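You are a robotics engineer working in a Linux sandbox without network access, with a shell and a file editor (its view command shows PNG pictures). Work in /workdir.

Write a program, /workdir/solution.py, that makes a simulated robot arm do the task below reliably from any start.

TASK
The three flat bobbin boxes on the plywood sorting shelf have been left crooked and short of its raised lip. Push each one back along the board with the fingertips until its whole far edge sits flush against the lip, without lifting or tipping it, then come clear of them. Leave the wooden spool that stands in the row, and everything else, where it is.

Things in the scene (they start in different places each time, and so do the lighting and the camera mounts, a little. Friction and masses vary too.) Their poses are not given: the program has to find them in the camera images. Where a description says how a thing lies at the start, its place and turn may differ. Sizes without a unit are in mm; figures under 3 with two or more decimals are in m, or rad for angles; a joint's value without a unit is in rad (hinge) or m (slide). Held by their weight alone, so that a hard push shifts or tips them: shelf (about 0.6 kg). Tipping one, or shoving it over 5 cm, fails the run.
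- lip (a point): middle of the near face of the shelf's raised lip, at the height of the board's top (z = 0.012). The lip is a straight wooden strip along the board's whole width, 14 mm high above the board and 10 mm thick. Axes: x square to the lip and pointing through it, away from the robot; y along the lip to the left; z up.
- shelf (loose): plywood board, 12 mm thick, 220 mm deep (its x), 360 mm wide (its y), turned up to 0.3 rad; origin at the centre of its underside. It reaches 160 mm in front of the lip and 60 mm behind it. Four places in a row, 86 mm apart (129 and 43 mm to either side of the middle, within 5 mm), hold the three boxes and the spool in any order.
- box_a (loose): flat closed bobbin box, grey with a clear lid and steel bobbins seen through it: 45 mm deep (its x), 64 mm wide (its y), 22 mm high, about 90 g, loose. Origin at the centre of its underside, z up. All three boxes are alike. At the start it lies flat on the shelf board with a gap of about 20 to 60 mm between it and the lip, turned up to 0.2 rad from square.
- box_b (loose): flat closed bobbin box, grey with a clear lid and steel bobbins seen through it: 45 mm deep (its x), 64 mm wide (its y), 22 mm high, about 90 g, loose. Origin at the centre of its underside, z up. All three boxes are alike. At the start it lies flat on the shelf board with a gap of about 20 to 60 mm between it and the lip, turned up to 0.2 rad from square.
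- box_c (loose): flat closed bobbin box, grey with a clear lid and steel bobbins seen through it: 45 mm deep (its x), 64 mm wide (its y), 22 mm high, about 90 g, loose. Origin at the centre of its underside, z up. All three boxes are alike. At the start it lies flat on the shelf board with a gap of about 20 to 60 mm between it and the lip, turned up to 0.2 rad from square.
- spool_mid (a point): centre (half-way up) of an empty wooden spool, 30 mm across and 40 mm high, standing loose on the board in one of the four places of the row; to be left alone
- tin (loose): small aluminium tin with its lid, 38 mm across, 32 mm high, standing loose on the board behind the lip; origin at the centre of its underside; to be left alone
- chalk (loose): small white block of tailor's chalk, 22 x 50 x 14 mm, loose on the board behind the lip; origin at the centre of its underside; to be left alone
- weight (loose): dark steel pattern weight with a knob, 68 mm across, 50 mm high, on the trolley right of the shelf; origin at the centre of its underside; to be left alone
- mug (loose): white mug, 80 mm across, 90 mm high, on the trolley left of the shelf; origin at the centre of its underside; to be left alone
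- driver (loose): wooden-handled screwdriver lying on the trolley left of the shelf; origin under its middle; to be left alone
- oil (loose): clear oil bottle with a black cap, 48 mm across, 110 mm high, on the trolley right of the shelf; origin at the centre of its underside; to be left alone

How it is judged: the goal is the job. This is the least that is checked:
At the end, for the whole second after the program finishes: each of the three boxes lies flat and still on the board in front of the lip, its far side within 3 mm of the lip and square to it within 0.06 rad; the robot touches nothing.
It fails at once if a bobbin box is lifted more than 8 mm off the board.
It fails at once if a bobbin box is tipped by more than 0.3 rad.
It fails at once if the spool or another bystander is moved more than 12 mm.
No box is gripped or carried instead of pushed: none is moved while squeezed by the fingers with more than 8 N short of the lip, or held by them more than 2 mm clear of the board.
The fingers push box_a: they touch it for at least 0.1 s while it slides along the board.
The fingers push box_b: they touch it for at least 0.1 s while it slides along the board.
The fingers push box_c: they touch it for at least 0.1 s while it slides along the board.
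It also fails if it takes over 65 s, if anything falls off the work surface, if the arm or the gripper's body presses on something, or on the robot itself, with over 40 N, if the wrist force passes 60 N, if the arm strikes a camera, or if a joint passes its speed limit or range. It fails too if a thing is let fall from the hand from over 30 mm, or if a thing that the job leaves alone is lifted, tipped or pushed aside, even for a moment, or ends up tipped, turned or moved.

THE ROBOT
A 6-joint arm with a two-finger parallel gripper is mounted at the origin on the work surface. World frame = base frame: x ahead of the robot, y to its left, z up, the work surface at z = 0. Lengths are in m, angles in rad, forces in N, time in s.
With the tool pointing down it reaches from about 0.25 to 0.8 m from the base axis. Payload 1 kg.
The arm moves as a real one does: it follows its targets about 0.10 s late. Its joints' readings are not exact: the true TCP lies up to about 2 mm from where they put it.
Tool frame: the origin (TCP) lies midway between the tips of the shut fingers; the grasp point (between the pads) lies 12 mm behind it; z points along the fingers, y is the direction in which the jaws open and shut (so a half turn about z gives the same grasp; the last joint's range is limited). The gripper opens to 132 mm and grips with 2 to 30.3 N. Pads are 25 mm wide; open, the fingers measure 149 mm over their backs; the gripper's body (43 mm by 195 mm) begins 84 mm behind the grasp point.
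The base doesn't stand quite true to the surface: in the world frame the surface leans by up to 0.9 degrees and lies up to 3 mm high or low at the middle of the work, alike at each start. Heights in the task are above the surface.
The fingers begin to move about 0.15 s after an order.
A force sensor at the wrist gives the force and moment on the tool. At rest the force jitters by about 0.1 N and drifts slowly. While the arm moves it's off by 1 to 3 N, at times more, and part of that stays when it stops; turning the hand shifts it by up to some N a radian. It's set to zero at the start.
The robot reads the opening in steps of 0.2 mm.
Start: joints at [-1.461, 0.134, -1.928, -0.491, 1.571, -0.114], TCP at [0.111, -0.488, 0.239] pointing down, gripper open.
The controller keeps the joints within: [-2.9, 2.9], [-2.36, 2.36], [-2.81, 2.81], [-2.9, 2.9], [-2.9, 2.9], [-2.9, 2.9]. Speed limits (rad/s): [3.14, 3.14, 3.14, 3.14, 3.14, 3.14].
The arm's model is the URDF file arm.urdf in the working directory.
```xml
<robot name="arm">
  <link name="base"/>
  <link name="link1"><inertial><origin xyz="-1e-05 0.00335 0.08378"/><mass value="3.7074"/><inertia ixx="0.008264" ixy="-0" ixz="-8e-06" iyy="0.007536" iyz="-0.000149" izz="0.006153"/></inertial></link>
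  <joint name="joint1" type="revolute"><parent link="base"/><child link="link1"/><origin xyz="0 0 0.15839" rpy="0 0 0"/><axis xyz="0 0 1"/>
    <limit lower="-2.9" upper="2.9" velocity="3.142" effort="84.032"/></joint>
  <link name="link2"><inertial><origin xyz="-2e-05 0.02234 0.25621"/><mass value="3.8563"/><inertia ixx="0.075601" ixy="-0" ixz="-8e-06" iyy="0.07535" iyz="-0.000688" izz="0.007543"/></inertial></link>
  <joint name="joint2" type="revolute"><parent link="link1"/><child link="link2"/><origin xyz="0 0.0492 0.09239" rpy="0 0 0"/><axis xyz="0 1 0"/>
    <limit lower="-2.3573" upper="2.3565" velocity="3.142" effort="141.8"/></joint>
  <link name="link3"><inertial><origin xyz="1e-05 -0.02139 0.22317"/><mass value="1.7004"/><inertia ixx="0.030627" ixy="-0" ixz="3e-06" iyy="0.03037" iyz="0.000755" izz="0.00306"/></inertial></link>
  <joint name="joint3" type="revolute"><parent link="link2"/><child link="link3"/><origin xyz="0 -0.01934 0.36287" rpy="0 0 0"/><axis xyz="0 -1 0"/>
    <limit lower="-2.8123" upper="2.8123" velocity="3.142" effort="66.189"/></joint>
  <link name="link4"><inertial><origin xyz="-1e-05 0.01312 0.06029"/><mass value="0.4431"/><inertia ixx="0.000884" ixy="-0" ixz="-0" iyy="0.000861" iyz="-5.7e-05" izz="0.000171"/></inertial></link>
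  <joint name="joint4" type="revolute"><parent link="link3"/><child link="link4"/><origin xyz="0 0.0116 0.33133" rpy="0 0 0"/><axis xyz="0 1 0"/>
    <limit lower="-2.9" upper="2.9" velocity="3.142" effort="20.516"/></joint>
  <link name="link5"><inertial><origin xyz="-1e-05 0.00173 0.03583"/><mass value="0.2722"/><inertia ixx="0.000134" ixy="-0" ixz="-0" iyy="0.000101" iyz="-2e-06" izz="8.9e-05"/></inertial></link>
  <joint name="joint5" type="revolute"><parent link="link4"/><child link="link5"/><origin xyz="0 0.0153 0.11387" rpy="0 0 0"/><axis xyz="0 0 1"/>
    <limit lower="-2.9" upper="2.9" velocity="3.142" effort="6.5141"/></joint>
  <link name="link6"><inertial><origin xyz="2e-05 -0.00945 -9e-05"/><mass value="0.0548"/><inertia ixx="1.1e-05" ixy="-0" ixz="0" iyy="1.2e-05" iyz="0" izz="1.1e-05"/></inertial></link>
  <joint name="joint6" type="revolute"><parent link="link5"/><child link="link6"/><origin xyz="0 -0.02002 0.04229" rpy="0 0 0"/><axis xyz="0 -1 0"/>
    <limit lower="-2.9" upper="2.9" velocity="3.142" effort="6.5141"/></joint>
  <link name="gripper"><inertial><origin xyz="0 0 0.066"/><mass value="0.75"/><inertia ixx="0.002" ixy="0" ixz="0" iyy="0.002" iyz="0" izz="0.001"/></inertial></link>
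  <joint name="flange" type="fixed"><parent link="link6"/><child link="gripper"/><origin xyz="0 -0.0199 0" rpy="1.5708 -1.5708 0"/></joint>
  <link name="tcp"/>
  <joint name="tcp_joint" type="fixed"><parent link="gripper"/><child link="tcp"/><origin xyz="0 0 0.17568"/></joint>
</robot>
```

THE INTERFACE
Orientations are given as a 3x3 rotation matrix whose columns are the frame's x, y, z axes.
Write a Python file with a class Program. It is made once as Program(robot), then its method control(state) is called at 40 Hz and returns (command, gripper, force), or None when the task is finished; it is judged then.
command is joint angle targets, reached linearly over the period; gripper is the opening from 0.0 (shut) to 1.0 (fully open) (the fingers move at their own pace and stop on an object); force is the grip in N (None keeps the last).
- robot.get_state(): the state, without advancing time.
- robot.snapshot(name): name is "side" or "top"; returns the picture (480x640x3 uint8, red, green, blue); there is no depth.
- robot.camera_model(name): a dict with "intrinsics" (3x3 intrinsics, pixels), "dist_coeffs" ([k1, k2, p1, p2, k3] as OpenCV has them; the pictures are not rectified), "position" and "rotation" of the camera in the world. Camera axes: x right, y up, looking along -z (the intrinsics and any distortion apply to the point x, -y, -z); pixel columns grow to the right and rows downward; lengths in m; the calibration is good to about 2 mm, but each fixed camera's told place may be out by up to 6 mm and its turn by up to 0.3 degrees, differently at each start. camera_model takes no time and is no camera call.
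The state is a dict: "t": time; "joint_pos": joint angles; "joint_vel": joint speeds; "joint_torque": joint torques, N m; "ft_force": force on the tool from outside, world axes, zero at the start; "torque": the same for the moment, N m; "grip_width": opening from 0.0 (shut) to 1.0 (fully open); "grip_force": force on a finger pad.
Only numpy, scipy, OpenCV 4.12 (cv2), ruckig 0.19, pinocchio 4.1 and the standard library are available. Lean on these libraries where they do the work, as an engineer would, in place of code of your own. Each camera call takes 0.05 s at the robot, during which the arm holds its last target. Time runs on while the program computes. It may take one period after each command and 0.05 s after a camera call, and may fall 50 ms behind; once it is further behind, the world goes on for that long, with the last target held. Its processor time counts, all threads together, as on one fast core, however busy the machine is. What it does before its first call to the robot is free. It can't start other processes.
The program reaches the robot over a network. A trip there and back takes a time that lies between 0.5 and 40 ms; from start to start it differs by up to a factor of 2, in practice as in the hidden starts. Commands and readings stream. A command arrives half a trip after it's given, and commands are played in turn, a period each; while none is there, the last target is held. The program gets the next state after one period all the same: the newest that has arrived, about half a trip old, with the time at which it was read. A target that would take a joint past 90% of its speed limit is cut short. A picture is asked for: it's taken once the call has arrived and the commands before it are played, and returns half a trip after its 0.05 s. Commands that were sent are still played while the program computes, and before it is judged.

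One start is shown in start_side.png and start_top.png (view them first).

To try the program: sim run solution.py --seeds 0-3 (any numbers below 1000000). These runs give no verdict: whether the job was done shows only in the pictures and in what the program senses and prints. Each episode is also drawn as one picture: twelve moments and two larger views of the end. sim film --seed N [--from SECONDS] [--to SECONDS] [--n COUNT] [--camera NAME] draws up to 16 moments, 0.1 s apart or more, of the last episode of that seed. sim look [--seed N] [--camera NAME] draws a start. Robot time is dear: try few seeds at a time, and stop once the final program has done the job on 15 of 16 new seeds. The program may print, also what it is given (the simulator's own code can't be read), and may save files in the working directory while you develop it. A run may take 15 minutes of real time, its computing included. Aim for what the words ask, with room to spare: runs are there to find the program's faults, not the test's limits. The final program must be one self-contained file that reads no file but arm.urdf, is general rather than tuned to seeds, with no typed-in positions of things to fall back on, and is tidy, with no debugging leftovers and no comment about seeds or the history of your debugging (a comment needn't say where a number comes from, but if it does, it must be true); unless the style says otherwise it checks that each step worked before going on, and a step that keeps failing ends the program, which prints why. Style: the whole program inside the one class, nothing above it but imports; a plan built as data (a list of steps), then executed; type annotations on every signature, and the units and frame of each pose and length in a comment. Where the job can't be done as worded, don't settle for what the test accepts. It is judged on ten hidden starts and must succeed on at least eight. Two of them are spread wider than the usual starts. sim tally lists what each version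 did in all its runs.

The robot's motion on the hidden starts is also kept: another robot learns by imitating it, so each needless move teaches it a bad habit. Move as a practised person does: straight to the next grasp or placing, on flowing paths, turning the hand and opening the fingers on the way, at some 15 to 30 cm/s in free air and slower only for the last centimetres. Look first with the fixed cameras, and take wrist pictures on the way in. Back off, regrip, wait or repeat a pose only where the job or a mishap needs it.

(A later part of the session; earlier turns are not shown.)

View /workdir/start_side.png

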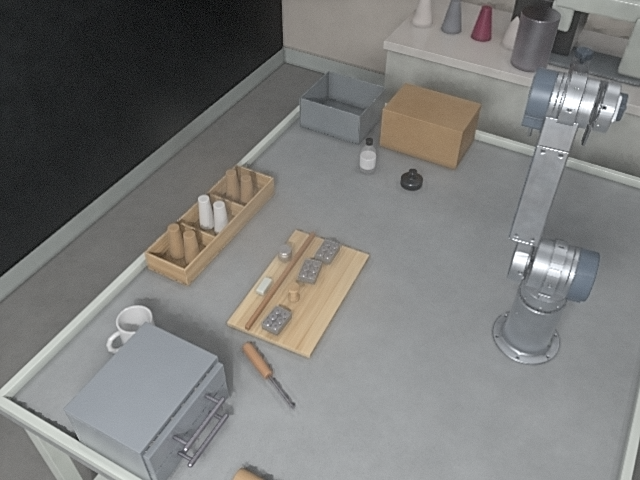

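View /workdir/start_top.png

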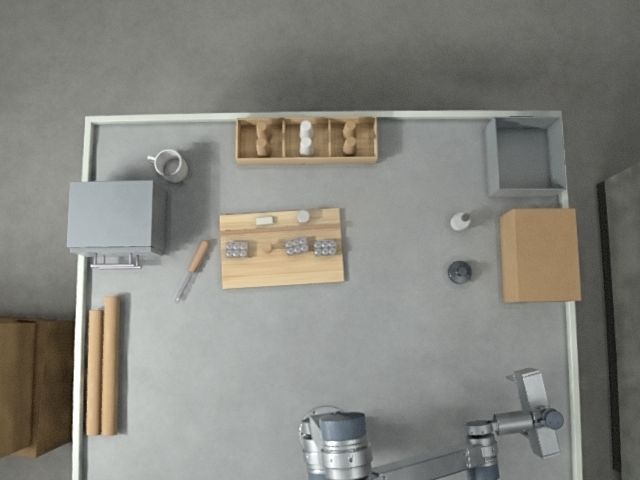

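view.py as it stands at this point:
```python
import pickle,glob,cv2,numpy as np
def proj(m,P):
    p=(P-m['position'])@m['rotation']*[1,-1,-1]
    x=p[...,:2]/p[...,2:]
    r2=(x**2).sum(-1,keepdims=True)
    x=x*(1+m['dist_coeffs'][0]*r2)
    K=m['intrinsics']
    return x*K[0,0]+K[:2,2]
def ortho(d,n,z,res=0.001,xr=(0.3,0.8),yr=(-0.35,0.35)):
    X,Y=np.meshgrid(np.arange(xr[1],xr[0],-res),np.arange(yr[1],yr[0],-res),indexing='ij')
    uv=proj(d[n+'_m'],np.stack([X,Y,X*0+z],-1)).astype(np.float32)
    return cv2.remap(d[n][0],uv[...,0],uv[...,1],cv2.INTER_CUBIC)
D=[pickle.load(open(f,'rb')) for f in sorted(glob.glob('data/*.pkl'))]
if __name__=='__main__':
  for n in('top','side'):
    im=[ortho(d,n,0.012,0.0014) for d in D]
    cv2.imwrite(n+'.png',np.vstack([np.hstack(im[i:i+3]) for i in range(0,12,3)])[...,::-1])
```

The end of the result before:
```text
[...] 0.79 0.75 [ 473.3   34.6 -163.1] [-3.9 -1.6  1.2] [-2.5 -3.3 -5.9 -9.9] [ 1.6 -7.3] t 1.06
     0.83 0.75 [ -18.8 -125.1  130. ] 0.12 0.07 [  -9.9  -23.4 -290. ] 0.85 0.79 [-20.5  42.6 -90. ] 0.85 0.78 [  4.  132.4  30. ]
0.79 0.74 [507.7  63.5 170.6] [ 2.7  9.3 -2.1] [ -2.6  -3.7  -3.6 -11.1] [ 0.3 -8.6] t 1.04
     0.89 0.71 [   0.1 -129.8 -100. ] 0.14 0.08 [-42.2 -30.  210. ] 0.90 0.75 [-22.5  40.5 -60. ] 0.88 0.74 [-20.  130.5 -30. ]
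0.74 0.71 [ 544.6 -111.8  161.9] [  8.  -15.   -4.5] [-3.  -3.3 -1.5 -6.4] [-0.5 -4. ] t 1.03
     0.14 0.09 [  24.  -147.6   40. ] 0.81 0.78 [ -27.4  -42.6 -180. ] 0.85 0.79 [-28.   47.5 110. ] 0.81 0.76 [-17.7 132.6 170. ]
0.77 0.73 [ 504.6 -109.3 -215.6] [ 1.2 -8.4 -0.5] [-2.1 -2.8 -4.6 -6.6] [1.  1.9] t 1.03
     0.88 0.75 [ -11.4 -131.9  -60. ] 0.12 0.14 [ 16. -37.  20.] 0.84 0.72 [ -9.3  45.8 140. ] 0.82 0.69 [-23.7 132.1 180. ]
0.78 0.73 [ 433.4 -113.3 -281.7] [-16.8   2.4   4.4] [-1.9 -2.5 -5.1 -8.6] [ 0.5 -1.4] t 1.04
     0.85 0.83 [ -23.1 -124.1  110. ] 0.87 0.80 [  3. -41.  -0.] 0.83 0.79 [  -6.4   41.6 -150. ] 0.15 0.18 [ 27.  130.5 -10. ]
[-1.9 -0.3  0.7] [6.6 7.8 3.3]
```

```bash
cd /workdir; cat > solution.py <<'E'
from collections import deque
from typing import Any, Generator, NamedTuple, Optional

import cv2
import numpy as np
import pinocchio as pin
from scipy.interpolate import BSpline
from scipy.ndimage import convolve1d
from scipy.signal.windows import hann
from scipy.stats import theilslopes


class Program:
    """Push the three bobbin boxes flush against the shelf's lip.

    The fixed cameras find the shelf and the boxes. Two fingertips, held a little apart
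    and in line with the lip, square each box as they push it; the wrist force tells when
    it has arrived. A last picture checks the result.

    Lengths are in m, angles in rad, forces in N, times in s.
    World frame: the robot's base. Shelf frame: origin at the centre of the board's
    underside, x through the lip, y along it to the left, z up.
    A "pose" is planar, (x, y, yaw); a "point" is (x, y, z).
    """

    class Step(NamedTuple):
        action: str                         # "look", "push", "withdraw" or "inspect"
        box: Optional[np.ndarray] = None    # pose of the box to push, shelf frame
        lane: float = 0.0                   # x at which the TCP comes round to it, m, shelf frame

    class View(NamedTuple):
        camera: dict
        warmth: np.ndarray                  # red less blue
        wood: np.ndarray                    # high on wood, lit or shaded; low on anything grey
        brightness: np.ndarray

    class Failure(Exception):
        """A step that did not work, with the reason."""

    Commands = Generator[np.ndarray, None, None]    # joint targets, rad, one per period

    PERIOD = 0.025                          # s

    # The scene, m, shelf frame.
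    BOARD = np.array([0.220, 0.360])        # depth, width
    BOARD_TOP = 0.012
    LIP_X = 0.050                           # near face of the lip
    PLACES = (-0.129, -0.043, 0.043, 0.129)  # y of the places in the row
    ROW_X = -0.020                          # middle of the band in which the row is sought
    SPOOL_FRONT = -0.055                    # x in front of which the spool is not expected
    BOX = np.array([0.045, 0.064])          # depth, width
    BOX_HEIGHT = 0.022
    BOBBIN_PITCH = (0.021, 0.0205)          # along the box's x and y
    BOBBIN_RING = (0.0065, 0.002)           # radius and half width of a bobbin's bright ring
    BOBBIN_TOP = 0.032

    # The hand, m; heights are those of the TCP in the shelf frame.
    OPENING = 0.028 / 0.132                 # share of the full opening
    GRIP_FORCE = 10.0                       # N
    FINGER_FRONT = 0.0125                   # from the TCP to the fingers' leading edges
    PUSH_Z = BOARD_TOP + 0.009
    REACH_Z = 0.19                          # the reach to the shelf arches towards this height
    PARK = (-0.150, 0.130)                  # x and z at which the hand is clear of the row
    LANE_MARGIN = 0.030                     # kept from the row while crossing in front of it
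    RUN_UP = 0.010                          # straight run before the fingers meet a box
    FLUSH_X = LIP_X - BOX[0] - FINGER_FRONT  # x of the TCP with a box against the lip
    SEEN_DOUBT = 0.015                      # doubt about FLUSH_X from the cameras alone
    FELT_DOUBT = 0.005                      # ... and once the lip has been felt

    FREE_SPEED = 0.28                       # m/s
    CROSS_SPEED = 0.18
    PUSH_SPEED = 0.06
    SEAT_SPEED = 0.012
    BLEND = 0.35                            # s over which a change of velocity is spread

    SEAT_FORCE = 1.8                        # N, rise that marks the lip
    BUMP_FORCE = 12.0                       # N, change that marks a collision

    GAP_LIMIT = 0.002                       # m, between a finished box and the lip
    SKEW_LIMIT = 0.04                       # rad
    ROUNDS = 3                              # of pushing, before giving up

    def __init__(self, robot: Any) -> None:
        cv2.setNumThreads(1)
        self.model = pin.buildModelFromUrdf("arm.urdf")
        self.data = self.model.createData()
        self.tcp = self.model.getFrameId("tcp")
        self.robot = robot
        self.state: dict = {}
        self.joints = np.zeros(6)           # last target, rad
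        self.opening = 1.0                  # share of the full opening
        self.shelf = np.zeros(3)            # pose, world frame, best estimate
        self.shelf_from_top = np.zeros(3)   # pose, world frame, as the top camera sees it
        self.doubt = self.SEEN_DOUBT        # m, along the shelf's x
        self.rounds = 0
        self.plan = deque([self.Step("look")])
        self.commands = self.execute()

    def control(self, state: dict) -> Optional[tuple[np.ndarray, float, float]]:
        self.state = state
        try:
            return next(self.commands), self.opening, self.GRIP_FORCE
        except StopIteration:
            return None

    # ---------------------------------------------------------------- plan

    def execute(self) -> Commands:
        self.joints = np.array(self.state["joint_pos"])
        try:
            while self.plan:
                step = self.plan.popleft()
                yield from getattr(self, step.action)(step)
            print("Done: all three boxes are flush against the lip.")
        except self.Failure as failure:
            print(f"Stopped at step '{step.action}': {failure}.")

    def plan_round(self, boxes: list[np.ndarray]) -> list[Step]:
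        """Steps that push `boxes` (poses, shelf frame) home, the nearest end of the row first."""
        self.rounds += 1
        hand_y = self.hand(self.joints)[0][1]
        if abs(boxes[-1][1] - hand_y) < abs(boxes[0][1] - hand_y):
            boxes = boxes[::-1]
        pitch = self.PLACES[1] - self.PLACES[0]
        steps = []
        for before, box in zip([boxes[0], *boxes], boxes):
            front = self.front_of(box)
            if abs(box[1] - before[1]) > 1.5 * pitch:
                front = min(front, self.SPOOL_FRONT)
            steps.append(self.Step("push", box, front - self.FINGER_FRONT - self.LANE_MARGIN))
        return [*steps, self.Step("withdraw"), self.Step("inspect")]

    def front_of(self, box: np.ndarray) -> float:
        """x of the corner nearest the robot of a box at pose `box`; m, shelf frame."""
        return box[0] - self.BOX @ np.abs([np.cos(box[2]), np.sin(box[2])]) / 2

    # ---------------------------------------------------------------- steps

    def look(self, step: Step) -> Commands:
        """Find the shelf with both cameras, whose errors partly cancel, and plan the pushes."""
        for _ in range(self.ROUNDS):
            top, side = self.view("top"), self.view("side")
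            score, rough = self.find_board(top)
            self.shelf_from_top = self.fit_board(top, rough)
            from_side = self.fit_board(side, self.shelf_from_top)
            apart = np.abs(from_side - self.shelf_from_top)
            boxes = self.find_boxes(top)
            if score > 0.5 and np.all(apart < 0.035) and len(boxes) == 3:
                self.shelf = (self.shelf_from_top + from_side) / 2
                self.plan.extend(self.plan_round(boxes))
                return
            yield self.joints
        raise self.Failure(f"no clear sight of the shelf (match {score:.2f}, cameras apart by "
                           f"{apart.round(3)}, {len(boxes)} boxes found)")

    def push(self, step: Step) -> Commands:
        """Come round behind a box and push it, in one movement, until the lip stops it."""
        box, z = step.box, self.PUSH_Z
        start, yaw = self.hand(self.joints)
        face_y = self.compose(box, [-self.BOX[0] / 2, 0, 0])[1]
        meet_x = self.front_of(box) - self.FINGER_FRONT
        slow_x = self.FLUSH_X - self.doubt
        from_above = start[2] > z + self.BOX_HEIGHT
        if from_above:
            corner, speed = [step.lane, face_y, min(start[2], self.REACH_Z)], self.FREE_SPEED
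        else:
            corner, speed = [step.lane, start[1], z], self.CROSS_SPEED
        run_up = [min(meet_x, slow_x) - self.RUN_UP, face_y, z]
        curve = self.curve([start, corner, [step.lane, face_y, z], run_up])
        points = np.vstack([curve, [slow_x, box[1], z], [self.FLUSH_X + self.doubt + 0.005, box[1], z]])
        speeds = np.r_[self.easing(curve, speed), self.PUSH_SPEED, self.SEAT_SPEED]
        path = self.timed(points, speeds)
        self.opening = self.OPENING

        resistance: deque = deque(maxlen=16)
        arrival = np.argmax(np.linalg.norm(path - run_up, axis=1) < 2 * self.LANE_MARGIN)
        for joints in self.follow(path, yaw, arrival):
            yield joints
            point = self.hand(self.state["joint_pos"])[0]
            if point[0] < run_up[0] or abs(point[1] - box[1]) > 0.010 or point[2] > z + 0.010:
                continue
            resistance.append(-self.state["ft_force"][:2] @ [np.cos(self.shelf[2]), np.sin(self.shelf[2])])
            if point[0] > slow_x - 0.003 and resistance[-1] - np.median(resistance) > self.SEAT_FORCE:
                self.joints = np.array(self.state["joint_pos"])
                self.shelf = self.compose(self.shelf, [point[0] - self.FLUSH_X, 0, 0])
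                self.doubt = self.FELT_DOUBT
                return
        print("The lip was not felt behind a box; the inspection will judge it.")

    def withdraw(self, step: Step) -> Commands:
        """Draw the hand back and up, out of the top camera's view of the row."""
        start, yaw = self.hand(self.joints)
        curve = self.curve([start, start - [0.04, 0, 0], [self.PARK[0], start[1], self.PARK[1]]])
        yield from self.follow(self.timed(curve, np.full(len(curve) - 1, self.FREE_SPEED)), yaw, 1)

    def inspect(self, step: Step) -> Commands:
        """Measure each box against the lip, and plan another push for any that is not home."""
        top = self.view("top")
        self.shelf_from_top = self.fit_board(top, self.shelf_from_top)
        boxes = self.find_boxes(top)
        if len(boxes) != 3:
            raise self.Failure(f"only {len(boxes)} boxes can be seen")
        gaps = [self.LIP_X - box[0] - self.BOX[0] / 2 for box in boxes]
        print("Gaps to the lip, mm:", np.round(1000 * np.array(gaps), 1),
              "skews, rad:", np.round([box[2] for box in boxes], 3))
        short = [box for box, gap in zip(boxes, gaps)
                 if gap > self.GAP_LIMIT or abs(box[2]) > self.SKEW_LIMIT]
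        if short and self.rounds == self.ROUNDS:
            raise self.Failure(f"{len(short)} boxes are not flush after {self.rounds} rounds")
        if short:
            self.plan.extend(self.plan_round(short))
        yield self.joints

    # ---------------------------------------------------------------- motion

    @staticmethod
    def curve(controls: list) -> np.ndarray:
        """Points along a quadratic spline with the control points `controls` (m, any frame)."""
        spans = len(controls) - 2
        knots = np.r_[0, 0, np.arange(spans + 1), spans, spans]
        return BSpline(knots, np.array(controls), 2)(np.linspace(0, spans, 80))

    def easing(self, curve: np.ndarray, speed: float) -> np.ndarray:
        """Speeds (m/s) between the points of `curve` (m): `speed`, easing to the pushing speed."""
        lengths = np.linalg.norm(np.diff(curve, axis=0), axis=1)
        to_go = lengths.sum() - np.cumsum(lengths)
        return np.interp(to_go, [0.005, 0.25 * speed], [self.PUSH_SPEED, speed])

    def timed(self, points: np.ndarray, speeds: np.ndarray) -> np.ndarray:
        """One point a period along `points` (m) at `speeds` (m/s), blended, from rest to rest."""
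        times = np.r_[0, np.cumsum(np.linalg.norm(np.diff(points, axis=0), axis=1) / speeds)]
        ticks = np.arange(-self.BLEND / 2, times[-1] + self.BLEND / 2 + self.PERIOD, self.PERIOD)
        path = np.column_stack([np.interp(ticks, times, axis) for axis in points.T])
        window = hann(round(self.BLEND / self.PERIOD) + 1)
        return convolve1d(path, window / window.sum(), axis=0, mode="nearest")[2:]

    def follow(self, path: np.ndarray, yaw: float, square_by: int) -> Commands:
        """Lead the TCP along `path` (m, shelf frame), turning the hand from `yaw` (rad, shelf
        frame) so that it is square to the lip at the point numbered `square_by`."""
        for tick, point in enumerate(path):
            left = (1 + np.cos(np.pi * min(tick / max(square_by, 1), 1))) / 2
            self.joints = self.solve(point, yaw * left)
            yield self.joints

    def hand(self, joints: np.ndarray) -> tuple[np.ndarray, float]:
        """The TCP's point (m) and the hand's yaw (rad) in the shelf frame at `joints` (rad)."""
        pin.framesForwardKinematics(self.model, self.data, np.asarray(joints))
        tool = self.shelf_frame().actInv(self.data.oMf[self.tcp])
        return tool.translation.copy(), np.arctan2(-tool.rotation[1, 0], -tool.rotation[0, 0])

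    def solve(self, point: np.ndarray, yaw: float) -> np.ndarray:
        """Joints (rad) that point the tool down at `point` (m) with `yaw` (rad), shelf frame."""
        goal = self.shelf_frame() * pin.SE3(pin.rpy.rpyToMatrix(0, np.pi, yaw), point)
        joints = self.joints.copy()
        for _ in range(20):
            pin.framesForwardKinematics(self.model, self.data, joints)
            error = pin.log6(self.data.oMf[self.tcp].actInv(goal)).vector
            if np.linalg.norm(error) < 1e-6 and np.all(np.abs(joints) < self.model.upperPositionLimit):
                return joints
            jacobian = pin.computeFrameJacobian(self.model, self.data, joints, self.tcp)
            joints += np.linalg.solve(jacobian, error)
        raise self.Failure(f"the point {point.round(3)} of the shelf is out of reach")

    def shelf_frame(self) -> pin.SE3:
        """The shelf frame in the world frame, m."""
        return pin.SE3(pin.rpy.rpyToMatrix(0, 0, self.shelf[2]), np.r_[self.shelf[:2], 0])

    @staticmethod
    def compose(frame: np.ndarray, pose: Any) -> np.ndarray:
        """`pose` (m, rad), given relative to the pose `frame`, in the frame that `frame` is in."""
        c, s = np.cos(frame[2]), np.sin(frame[2])
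        return frame + [c * pose[0] - s * pose[1], s * pose[0] + c * pose[1], pose[2]]

    # ---------------------------------------------------------------- vision

    def view(self, name: str) -> View:
        red, green, blue = cv2.split(self.robot.snapshot(name).astype(np.float32))
        total = red + green + blue
        wood = np.clip((red - blue) / (total + 30), 0.02, 0.08)
        return self.View(self.robot.camera_model(name), red - blue, wood, total / 3)

    def find_board(self, view: View) -> tuple[float, np.ndarray]:
        """Match score and rough pose (m, rad, world frame) of the board, anywhere in reach."""
        cell = 0.006
        middle, reach = np.array([0.525, 0.0, 0.0]), np.array([0.275, 0.400])
        return self.match(view.wood, view.camera, self.rectangle(self.BOARD, 0.024, cell), cell,
                          middle, self.BOARD_TOP, reach, np.linspace(-0.6, 0.6, 16))

    def fit_board(self, view: View, pose: np.ndarray) -> np.ndarray:
        """Refine the board's `pose` (m, rad, world frame) on its far edge and its two ends."""
        cell = 0.001
        for band in (32, 12):
            flat = self.rectify(view.warmth, view.camera, pose, self.BOARD_TOP,
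                                self.BOARD / 2 + band * cell, cell)
            flat = cv2.GaussianBlur(flat, (0, 0), 1.5)
            slope, far = self.edge(flat[::-1], band)
            right, left = self.edge(flat.T, band)[1], self.edge(flat.T[::-1], band)[1]
            pose = self.compose(pose, [-far * cell, (right - left) / 2 * cell, slope])
        return pose

    @staticmethod
    def edge(flat: np.ndarray, band: int) -> tuple[float, float]:
        """Slope, and offset from row `band` (cells), of the rising edge along the top of `flat`."""
        columns = np.arange(band + 12, flat.shape[1] - band - 12, 4)
        rise = np.gradient(flat[:2 * band + 1, columns], axis=0)
        weight = np.clip(rise - 0.6 * rise.max(axis=0), 0, None) + 1e-9
        offsets = np.arange(-band, band + 1) @ weight / weight.sum(axis=0)
        line = theilslopes(offsets, columns - flat.shape[1] // 2, method="joint")
        return line.slope, line.intercept

    def find_boxes(self, top: View) -> list[np.ndarray]:
        """Poses (m, rad, shelf frame) of the boxes in the row, from right to left: each is
        found as a grey patch on the wood, then placed by the rings of its six bobbins."""
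        coarse, fine = 0.002, 0.0005
        patch = 1 - self.rectangle(self.BOX, 0.006, coarse)
        board, boxes = self.shelf_from_top, []
        for y in self.PLACES:
            score, pose = self.match(top.wood, top.camera, patch, coarse,
                                     self.compose(board, [self.ROW_X, y, 0]),
                                     self.BOARD_TOP + self.BOX_HEIGHT / 2, np.array([0.056, 0.020]), [0.0])
            if score < 0.5:
                continue
            for cell, reach, turns in ((2 * fine, 0.006, np.linspace(-0.45, 0.45, 16)),
                                       (fine, 0.002, np.linspace(-0.04, 0.04, 9))):
                _, pose = self.match(top.brightness, top.camera, self.bobbins(cell), cell,
                                     pose, self.BOBBIN_TOP, reach, turns)
            boxes.append(self.compose(np.array([0, 0, -board[2]]), pose - [board[0], board[1], 0]))
        return boxes

    def match(self, image: np.ndarray, camera: dict, template: np.ndarray, cell: float,
              pose: np.ndarray, z: float, reach: Any, turns: Any) -> tuple[float, np.ndarray]:
        """Best score and pose of `template` (cells of `cell` m) lying at height `z` (m), within
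        `reach` (m) of `pose` (m, rad, world frame) and turned from it by one of `turns` (rad)."""
        half = np.array(template.shape) // 2 * cell + reach
        found = []
        for turn in turns:
            turned = pose + [0, 0, turn]
            flat = self.rectify(image, camera, turned, z, half, cell)
            scores = cv2.matchTemplate(flat, template, cv2.TM_CCOEFF_NORMED)
            _, score, _, (column, row) = cv2.minMaxLoc(scores)
            shift = (np.array([row, column]) - np.array(scores.shape) // 2) * cell
            found.append((score, self.compose(turned, [*shift, 0])))
        return max(found, key=lambda entry: entry[0])

    def rectify(self, image: np.ndarray, camera: dict, pose: np.ndarray, z: float,
                half: np.ndarray, cell: float) -> np.ndarray:
        """`image` on the level plane at height `z`, reaching `half` to each side of `pose` (m, rad,
        world frame) in cells of `cell` m. Rows run along the pose's x, columns along its y."""
        count = np.round(half / cell).astype(int)
        corner = self.compose(pose, [*(-count * cell), 0])
        c, s = cell * np.cos(pose[2]), cell * np.sin(pose[2])
        to_ray = np.column_stack([[-s, c, 0], [c, s, 0], np.r_[corner[:2], z] - camera["position"]])
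        to_camera = np.diag([1, -1, -1]) @ camera["rotation"].T @ to_ray
        maps = cv2.initUndistortRectifyMap(camera["intrinsics"], camera["dist_coeffs"],
                                           np.linalg.inv(to_camera), np.eye(3),
                                           (2 * count[1] + 1, 2 * count[0] + 1), cv2.CV_32FC1)
        return cv2.remap(image, *maps, cv2.INTER_CUBIC)

    @staticmethod
    def grid(half: np.ndarray, cell: float) -> np.ndarray:
        """x and y (m) of cells of `cell` m that reach `half` (m) to each side of an origin."""
        rows, columns = np.round(half / cell).astype(int)
        return np.mgrid[-rows:rows + 1, -columns:columns + 1] * cell

    def rectangle(self, size: np.ndarray, border: float, cell: float) -> np.ndarray:
        """Template of a bright rectangle of `size` in a dark `border`, in cells of `cell`; all m."""
        x, y = self.grid(size / 2 + border, cell)
        return ((np.abs(x) <= size[0] / 2) & (np.abs(y) <= size[1] / 2)).astype(np.float32)

    def bobbins(self, cell: float) -> np.ndarray:
        """Template of a box's two rows of three bobbins, in cells of `cell` m."""
        x, y = self.grid(self.BOX / 2 - 0.002, cell)
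        distance = np.min([np.hypot(x - i * self.BOBBIN_PITCH[0], y - j * self.BOBBIN_PITCH[1])
                           for i in (-0.5, 0.5) for j in (-1, 0, 1)], axis=0)
        radius, width = self.BOBBIN_RING
        return np.exp(-0.5 * ((distance - radius) / width) ** 2).astype(np.float32)
E
cat > off.py <<'E'
from view import D
from solution import Program
import numpy as np,time
np.set_printoptions(precision=1,suppress=True)
class R:
    def __init__(s,d): s.d=d
    def snapshot(s,n): return s.d[n][0]
    def camera_model(s,n): return s.d[n+'_m']
for d in D:
    p=Program(R(d)); st=dict(d['st']); t=time.process_time(); c=p.control(st); t=time.process_time()-t
    print('%.2f'%t,p.shelf*1e3,(p.shelf_from_top-p.shelf)*2e3,'yaw0 %.2f'%p.hand(st['joint_pos'])[1],[s.box*1e3 for s in p.plan if s.box is not None])
    Q=[]
    while p.plan and p.plan[0].action!='inspect':
        st['joint_pos']=c[0]; Q.append(c[0]); c=p.control(st)
    Q=np.array(Q); print(len(Q)/40,np.abs(np.diff(Q,axis=0)).max(0)*40,np.abs(Q).max(0))
E
python off.py | grep -v 'not felt'
```

```text
0.47 [493.7  87.6 267.1] [-1.5 11.5  0.8] yaw0 1.53 [array([ -9.5, -48. , -10. ]), array([-17.5,  45.5,  20. ])]
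Stopped at step 'push': the point [-0.1  0.   0. ] of the shelf is out of reach.
Traceback (most recent call last):
  File "/workdir/off.py", line 14, in <module>
    st['joint_pos']=c[0]; Q.append(c[0]); c=p.control(st)
                    ~^^^
TypeError: 'NoneType' object is not subscriptable
```

```bash
cd /workdir; sed -i 's/np.arctan2(-tool.rotation\[1, 0\], -tool.rotation\[0, 0\])/np.arctan2(tool.rotation[1, 0], tool.rotation[0, 0])/; s/rpyToMatrix(0, np.pi, yaw)/rpyToMatrix(np.pi, 0, yaw)/' solution.py; python off.py | grep -v 'not felt'
```

```text
0.43 [493.7  87.6 267.1] [-1.5 11.5  0.8] yaw0 -1.61 [array([ -9.5, -48. , -10. ]), array([-17.5,  45.5,  20. ])]
16.6 [0.7 0.8 0.6 0.9 0.  0.4] [1.5 0.7 2.4 1.4 1.6 0.5]
0.43 [ 494.4  -42.6 -298. ] [11.  -8.2  3.6] yaw0 -1.05 [array([ -0.9,  38.4, 100. ]), array([  -0.8,  130.2, -190. ])]
16.1 [0.8 1.  0.6 1.1 0.  0.4] [1.5 0.7 2.4 1.3 1.6 0.4]
0.38 [ 545.5  -99.6 -248.9] [-3.8 -9.5  4. ] yaw0 -1.10 [array([ -15.4,   45.7, -140. ]), array([  2.4, 131.8,  60. ])]
16.4 [0.7 0.8 0.6 0.9 0.  0.4] [1.5 0.8 2.3 1.2 1.6 0.2]
0.39 [522.9 -51.6  49.6] [-2.3 -2.1 -1.8] yaw0 -1.40 [array([ -14.6,   44.9, -130. ]), array([-19.6, 131.7, 180. ])]
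17.225 [0.6 0.8 0.6 0.9 0.  0.5] [1.5 0.7 2.3 1.3 1.6 0.6]
0.39 [ 570.6   20.9 -133.3] [-3.3 -3.7 -1.2] yaw0 -1.21 [array([ -26.6,  -37.5, -110. ]), array([ -15.4,  129.4, -180. ])]
17.75 [0.7 0.8 0.6 0.9 0.  0.4] [1.5 0.8 2.3 1.2 1.6 0.3]
0.37 [ 565.7   62.6 -257.8] [-3.2 -8.2 -1.7] yaw0 -1.09 [array([   0.2,  -41.7, -130. ]), array([-14.5,  46.6, -50. ])]
16.35 [0.7 0.8 0.6 0.9 0.  0.4] [1.5 0.8 2.3 1.2 1.6 0.4]
0.41 [ 560.3 -145.5  -75.7] [-4.8 -5.4  7.4] yaw0 -1.27 [array([-29.6,  48.3, 120. ]), array([-28.3, 126.7, 140. ])]
17.025 [0.6 0.7 0.6 0.8 0.  0.3] [1.5 0.8 2.2 1.2 1.6 0.4]
0.41 [ 475.3   37.6 -163.4] [-3.6 -6.7  1.6] yaw0 -1.18 [array([-20.5,  43. , -90. ]), array([  3.5, 132.5,  20. ])]
16.775 [0.8 1.1 0.6 1.3 0.  0.5] [1.5 0.7 2.5 1.5 1.6 0.4]
0.42 [506.   61.3 173.1] [ 4.2  4.3 -3.3] yaw0 -1.52 [array([-23. ,  40.5, -50. ]), array([-20., 131., -30.])]
17.175 [0.7 0.8 0.6 0.9 0.  0.4] [1.5 0.7 2.4 1.4 1.6 0.5]
0.46 [ 539.6 -101.   164.3] [ 10.5 -20.4  -4.7] yaw0 -1.51 [array([-28.5,  46.9, 110. ]), array([-18.1, 132. , 170. ])]
17.175 [0.6 0.8 0.6 0.9 0.  0.5] [1.5 0.7 2.3 1.3 1.6 0.6]
0.39 [ 503.7 -102.3 -216.8] [  2.1 -13.6   0.3] yaw0 -1.13 [array([ -9.6,  45.8, 140. ]), array([-24.1, 131.5, 170. ])]
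16.875 [0.6 0.8 0.6 1.  0.  0.4] [1.5 0.7 2.4 1.4 1.6 0.4]
0.38 [ 441.7 -111.8 -285.3] [-16.4  -2.5   5.6] yaw0 -1.06 [array([  3., -41.,   0.]), array([  -6.4,   41.6, -150. ])]
15.625 [0.7 1.1 0.6 1.3 0.  0.4] [1.5 0.6 2.5 1.5 1.6 0.4]
```

```bash
cd /workdir; python - <<'E'
s=open('solution.py').read()
old=s[s.index("            flat = self.rectify(view.warmth"):s.index("            pose = self.compose(pose, [-far")]
new='''            # The far edge shows at the board's top; the outline across its ends centres on its middle.
            upper, middle = (cv2.GaussianBlur(self.rectify(view.warmth, view.camera, pose, z,
                                                           self.BOARD / 2 + band * cell, cell), (0, 0), 1.5)
                             for z in (self.BOARD_TOP, self.BOARD_TOP / 2))
            slope, far = self.edge(upper[::-1], band)
            right, left = self.edge(middle.T, band)[1], self.edge(middle.T[::-1], band)[1]
'''
open('solution.py','w').write(s.replace(old,new))
E
cat > mkdev.sh <<'E'
sed 's/^class Program:/class Base:/' solution.py > dev.py
cat >> dev.py <<'F'


import pickle,time
class Program(Base):
    def __init__(s,r):
        super().__init__(r); s.log=[]; s.views=[]
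    def view(s,n):
        v=super().view(n); s.views.append((n,tuple(v))); return v
    def control(s,st):
        c=super().control(st)
        s.log.append((dict(st),s.joints.copy(),s.shelf.copy()))
        if c is None: pickle.dump((s.log,s.views),open('logs/%d.pkl'%time.time_ns(),'wb'))
        return c
F
E
cat > plot.py <<'E'
import pickle,glob,sys,numpy as np,cv2
from solution import Program
np.set_printoptions(precision=2,suppress=True,linewidth=200)
def load(k):
    log,views=pickle.load(open(sorted(glob.glob('logs/*.pkl'))[k],'rb'))
    p=Program(None); p.shelf=log[1][2]; R=p.shelf_frame().rotation
    t=np.array([l[0]['t'] for l in log]); P=np.array([p.hand(l[0]['joint_pos'])[0] for l in log]); C=np.array([p.hand(l[1])[0] for l in log])
    F=np.array([l[0]['ft_force']@R for l in log])
    ev=[i for i in range(2,len(log)) if np.any(log[i][2]!=log[i-1][2])]
    return t,P,C,F,ev,log,views
if __name__=='__main__':
  ims=[]
  for k in map(int,sys.argv[1:]):
    t,P,C,F,ev,log,_=load(k)
    im=np.full((480,1600,3),255,np.uint8); X=(t/t[-1]*1590).astype(int)
    for g in range(-6,7): cv2.line(im,(0,240-g*35),(1600,240-g*35),(0,0,0) if g==0 else (220,220,220))
    for s in range(int(t[-1])+1): x=int(s/t[-1]*1590); cv2.line(im,(x,0),(x,480),(220,220,220))
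    for y,c in ((F[:,0]*35,(0,0,255)),(F[:,1]*35,(0,160,0)),(F[:,2]*35,(255,0,0)),(P[:,0]*2000,(0,0,0)),(P[:,2]*2000,(160,0,160))):
        cv2.polylines(im,[np.c_[X,240-y].astype(np.int32)],False,c,1,cv2.LINE_AA)
    for i in ev: cv2.line(im,(X[i],0),(X[i],480),(0,200,255))
    ims.append(im)
    for i in ev: print(k,'x at detect %.1f max %.1f z %.1f'%(P[i,0]*1e3,P[i:i+20,0].max()*1e3,P[i,2]*1e3),'\n F',F[i-8:i+14,0],'\n x',P[i-8:i+14,0]*1e3)
  cv2.imwrite('c.png',np.vstack(ims))
E
mkdir -p logs; sh mkdev.sh; sim run dev.py --seeds 0-1; python plot.py -2 -1; ls pics
```

View /workdir/c.png

```text
seed 0: ran (21.3 s, 0.51 s of it while the program computed)
  peaks (forces smoothed over 0.04 s; joint_speed as a share of its limit): {'wrist_N': 4.06, 'joint_speed': 0.38}
  printed:
    Gaps to the lip, mm: [1.5 1.9 2. ] skews, rad: [ 0.   -0.01 -0.01]
    Gaps to the lip, mm: [2.  1.9 2.5] skews, rad: [ 0.   -0.02  0.  ]
    Gaps to the lip, mm: [1.5 1.9 2. ] skews, rad: [0. 0. 0.]
    Done: all three boxes are flush against the lip.
seed 1: ran (12.82 s, 0.23 s of it while the program computed)
  peaks (forces smoothed over 0.04 s; joint_speed as a share of its limit): {'wrist_N': 4.65, 'joint_speed': 0.38}
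  printed:
    Gaps to the lip, mm: [0.5 1.  1. ] skews, rad: [-0.01 -0.01 -0.01]
    Done: all three boxes are flush against the lip.
seed 0 drawn, picture: /workdir/pics/film_14_0.png
seed 1 drawn, picture: /workdir/pics/film_14_1.png
2 run
-2 x at detect -6.4 max -5.6 z 21.0 
 F [-0.14 -0.16 -0.21 -0.11  0.04  0.19 -0.01  0.07 -2.74 -1.92 -2.43 -2.01 -1.35 -1.31 -1.24 -0.87  0.96  1.46  1.29  1.81  1.25  2.22] 
 x [ -8.71  -8.4   -8.1   -7.8   -7.47  -7.22  -6.88  -6.61  -6.39  -6.17  -5.93  -5.63  -5.6   -5.6   -5.61  -5.65  -5.76  -6.31  -7.5   -9.54 -12.35 -15.75]
-2 x at detect -6.1 max -5.3 z 20.9 
 F [-0.31 -0.12 -0.2  -0.33 -0.49 -0.43 -0.27 -0.6  -4.92 -3.   -3.78 -2.44 -1.8  -1.8  -1.84 -1.3   0.79  1.05  1.46  0.53  1.85  2.04] 
 x [ -8.48  -8.15  -7.84  -7.53  -7.22  -6.88  -6.53  -6.26  -6.1   -5.87  -5.64  -5.36  -5.34  -5.35  -5.32  -5.33  -5.45  -6.    -7.33  -9.41 -12.31 -15.79]
-2 x at detect -6.1 max -5.3 z 20.9 
 F [-0.02  0.13 -0.13  0.13 -0.07  0.2   0.19  0.07 -3.74 -2.16 -2.94 -1.88 -1.32 -1.34 -1.16  0.9   1.49  2.42  1.95  1.27  1.72  2.66] 
 x [ -8.43  -8.12  -7.82  -7.51  -7.19  -6.86  -6.56  -6.24  -6.07  -5.82  -5.57  -5.3   -5.26  -5.3   -5.27  -5.34  -5.92  -7.17  -9.5  -12.8  -16.96 -21.85]
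-1 x at detect -6.2 max -5.4 z 21.0 
 F [-1.52 -1.31 -1.31 -1.46 -1.45 -1.5  -1.87 -1.93 -5.48 -4.02 -4.54 -3.44 -2.87 -2.91 -2.94 -2.41 -0.66 -0.36 -0.68 -0.01 -0.74 -0.51] 
 x [ -8.42  -8.12  -7.8   -7.5   -7.24  -6.91  -6.63  -6.32  -6.17  -5.96  -5.74  -5.46  -5.4   -5.41  -5.44  -5.42  -5.56  -6.05  -7.35  -9.52 -12.46 -15.98]
-1 x at detect -6.2 max -5.5 z 20.9 
 F [-1.81 -1.67 -1.55 -1.5  -1.22 -1.17 -1.13 -1.15 -3.33 -4.39 -4.39 -3.28 -2.23 -2.35 -2.27 -1.75 -0.08 -0.03 -0.27 -0.27 -1.22 -0.82] 
 x [ -8.64  -8.34  -8.05  -7.71  -7.42  -7.14  -6.74  -6.45  -6.18  -6.03  -5.79  -5.53  -5.46  -5.46  -5.46  -5.48  -5.58  -6.12  -7.35  -9.4  -12.21 -15.62]
-1 x at detect -6.1 max -5.2 z 20.9 
 F [-1.36 -0.96 -1.   -1.09 -1.16 -1.46 -1.29 -1.38 -3.4  -3.13 -2.9  -2.65 -1.86 -1.93 -1.95 -0.66 -0.97 -0.66  0.08  0.12  0.32  0.84] 
 x [ -8.43  -8.15  -7.84  -7.54  -7.26  -6.93  -6.62  -6.28  -6.09  -5.78  -5.51  -5.26  -5.18  -5.22  -5.21  -5.27  -5.81  -6.97  -9.   -12.05 -16.01 -20.79]
-1 x at detect -5.1 max -4.3 z 21.0 
 F [-1.09 -1.21 -1.24 -1.08 -1.21 -1.09 -1.11 -0.98 -3.21 -2.63 -2.97 -2.05 -1.85 -1.79 -1.9  -0.57  0.14 -0.03  0.25  0.17 -0.06 -1.44] 
 x [ -7.46  -7.15  -6.81  -6.52  -6.2   -5.89  -5.55  -5.26  -5.05  -4.82  -4.59  -4.34  -4.26  -4.28  -4.3   -4.37  -4.91  -6.02  -8.05 -11.02 -14.96 -19.72]
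-1 x at detect -4.1 max -3.2 z 21.0 
 F [-1.02 -1.17 -1.22 -1.23 -0.97 -1.01 -0.95 -2.06 -2.96 -3.16 -3.22 -2.59 -1.94 -1.96 -2.01 -1.4  -0.45 -0.13 -0.37 -0.7  -0.75 -1.16] 
 x [ -6.42  -6.08  -5.81  -5.46  -5.19  -4.87  -4.53  -4.25  -4.05  -3.85  -3.57  -3.32  -3.24  -3.23  -3.25  -3.26  -3.42  -3.97  -5.14  -7.14  -9.84 -13.21]
-1 x at detect -3.7 max -3.0 z 20.9 
 F [-1.3  -1.31 -1.52 -1.48 -1.31 -1.   -1.28 -1.69 -4.62 -4.03 -4.94 -3.76 -2.78 -2.73 -2.56 -0.52 -0.19 -0.06  0.21 -0.09 -0.16 -1.32] 
 x [ -6.22  -5.89  -5.57  -5.24  -4.86  -4.55  -4.24  -3.94  -3.74  -3.55  -3.34  -3.1   -3.06  -3.06  -3.04  -3.14  -3.62  -4.92  -7.2  -10.46 -14.59 -19.53]
film_14_0.png
film_14_1.png
look_1.png
```

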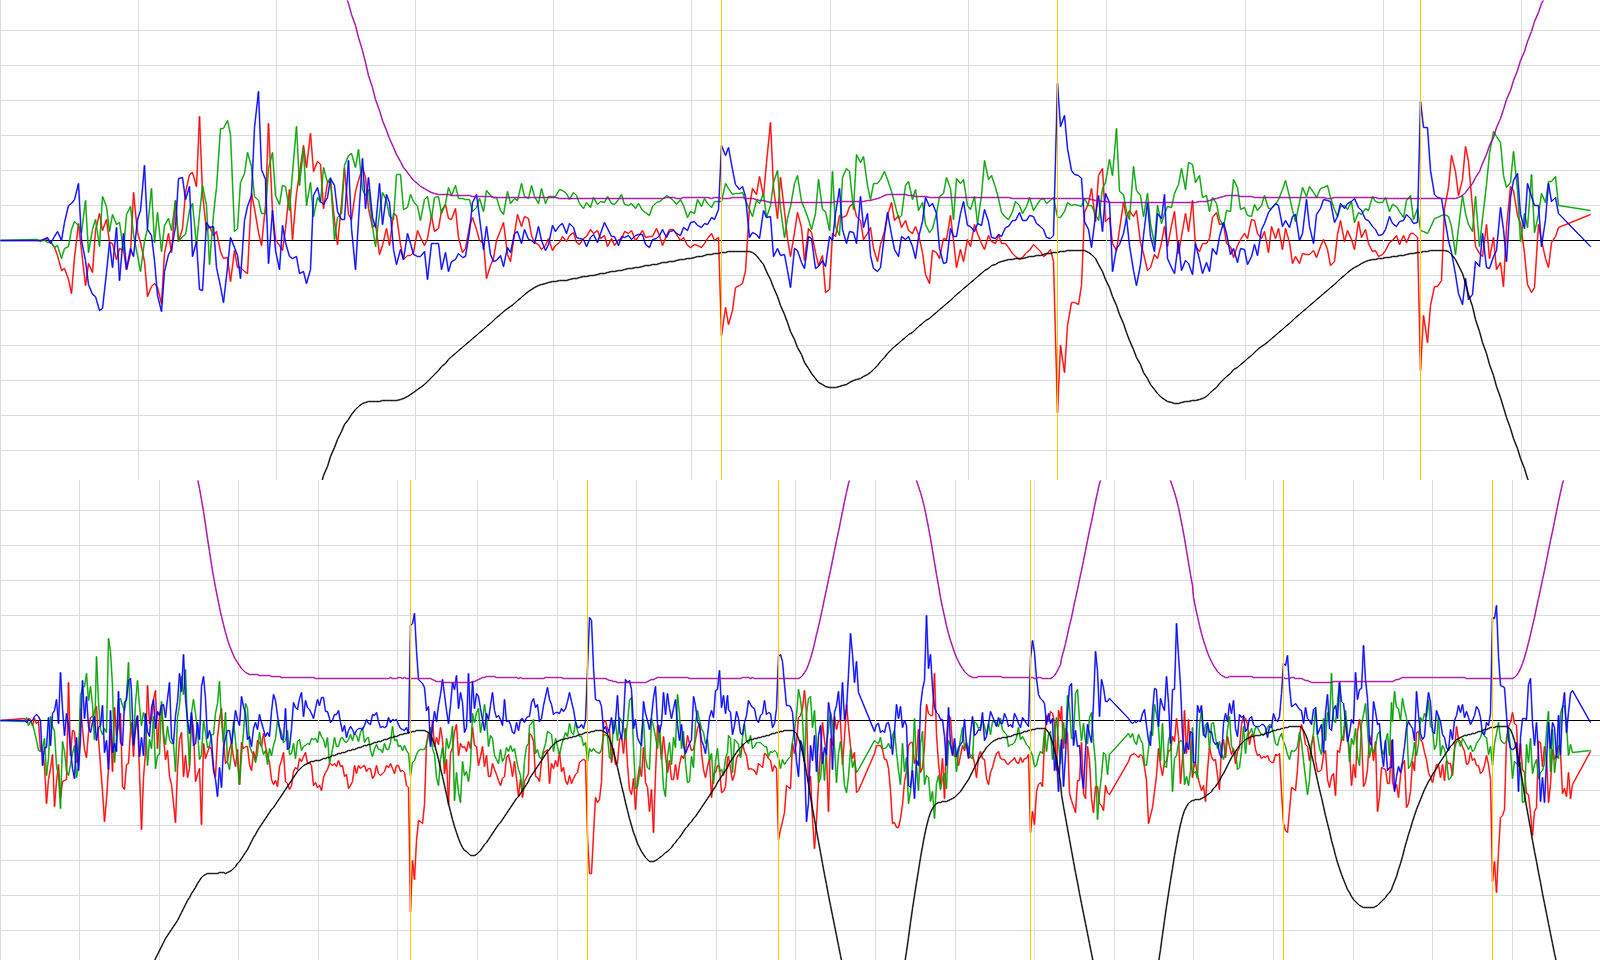

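View /workdir/pics/film_14_1.png

```bash
cd /workdir; cat > ends.py <<'E'
from plot import *
ims=[]
for k in map(int,sys.argv[1:]):
    *_,log,views=load(k); p=Program(None)
    v0=p.View(*views[0][1]); v=p.View(*views[-1][1])
    a=p.fit_board(v0,p.find_board(v0)[1]); b=p.fit_board(v,a); print((b-a)*1e3)
    row=[]
    for vv,q in((v0,a),(v,b)):
        im=p.rectify(vv.brightness,vv.camera,p.compose(q,[0.03,0,0]),0.026,np.array([0.1,0.19]),0.0004)
        im=cv2.cvtColor(np.clip(im,0,255).astype(np.uint8),cv2.COLOR_GRAY2BGR)
        for x in (0.005,0.05,0.06,0.11): r=int(round((x+0.07)/0.0004)); im[r,::6]=(0,0,255)
        row.append(im[::-1,::-1])
    ims.append(np.hstack(row))
cv2.imwrite('e.png',np.vstack(ims))
E
python ends.py -2 -1
```

View /workdir/e.png

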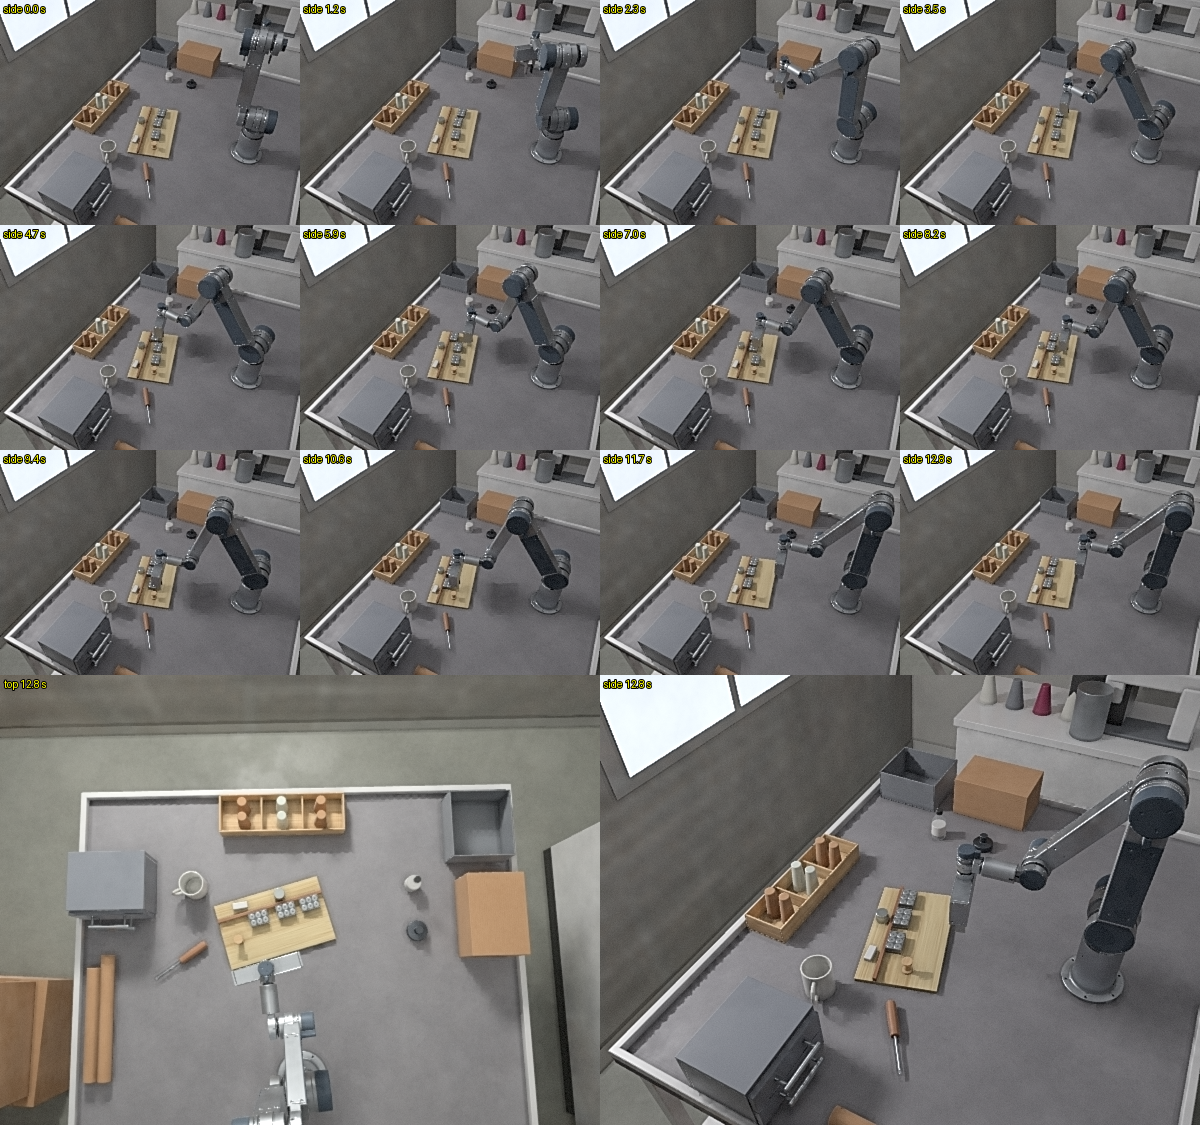

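```text
[2.05 0.65 1.77]
[  3.15  -0.64 -11.11]
```

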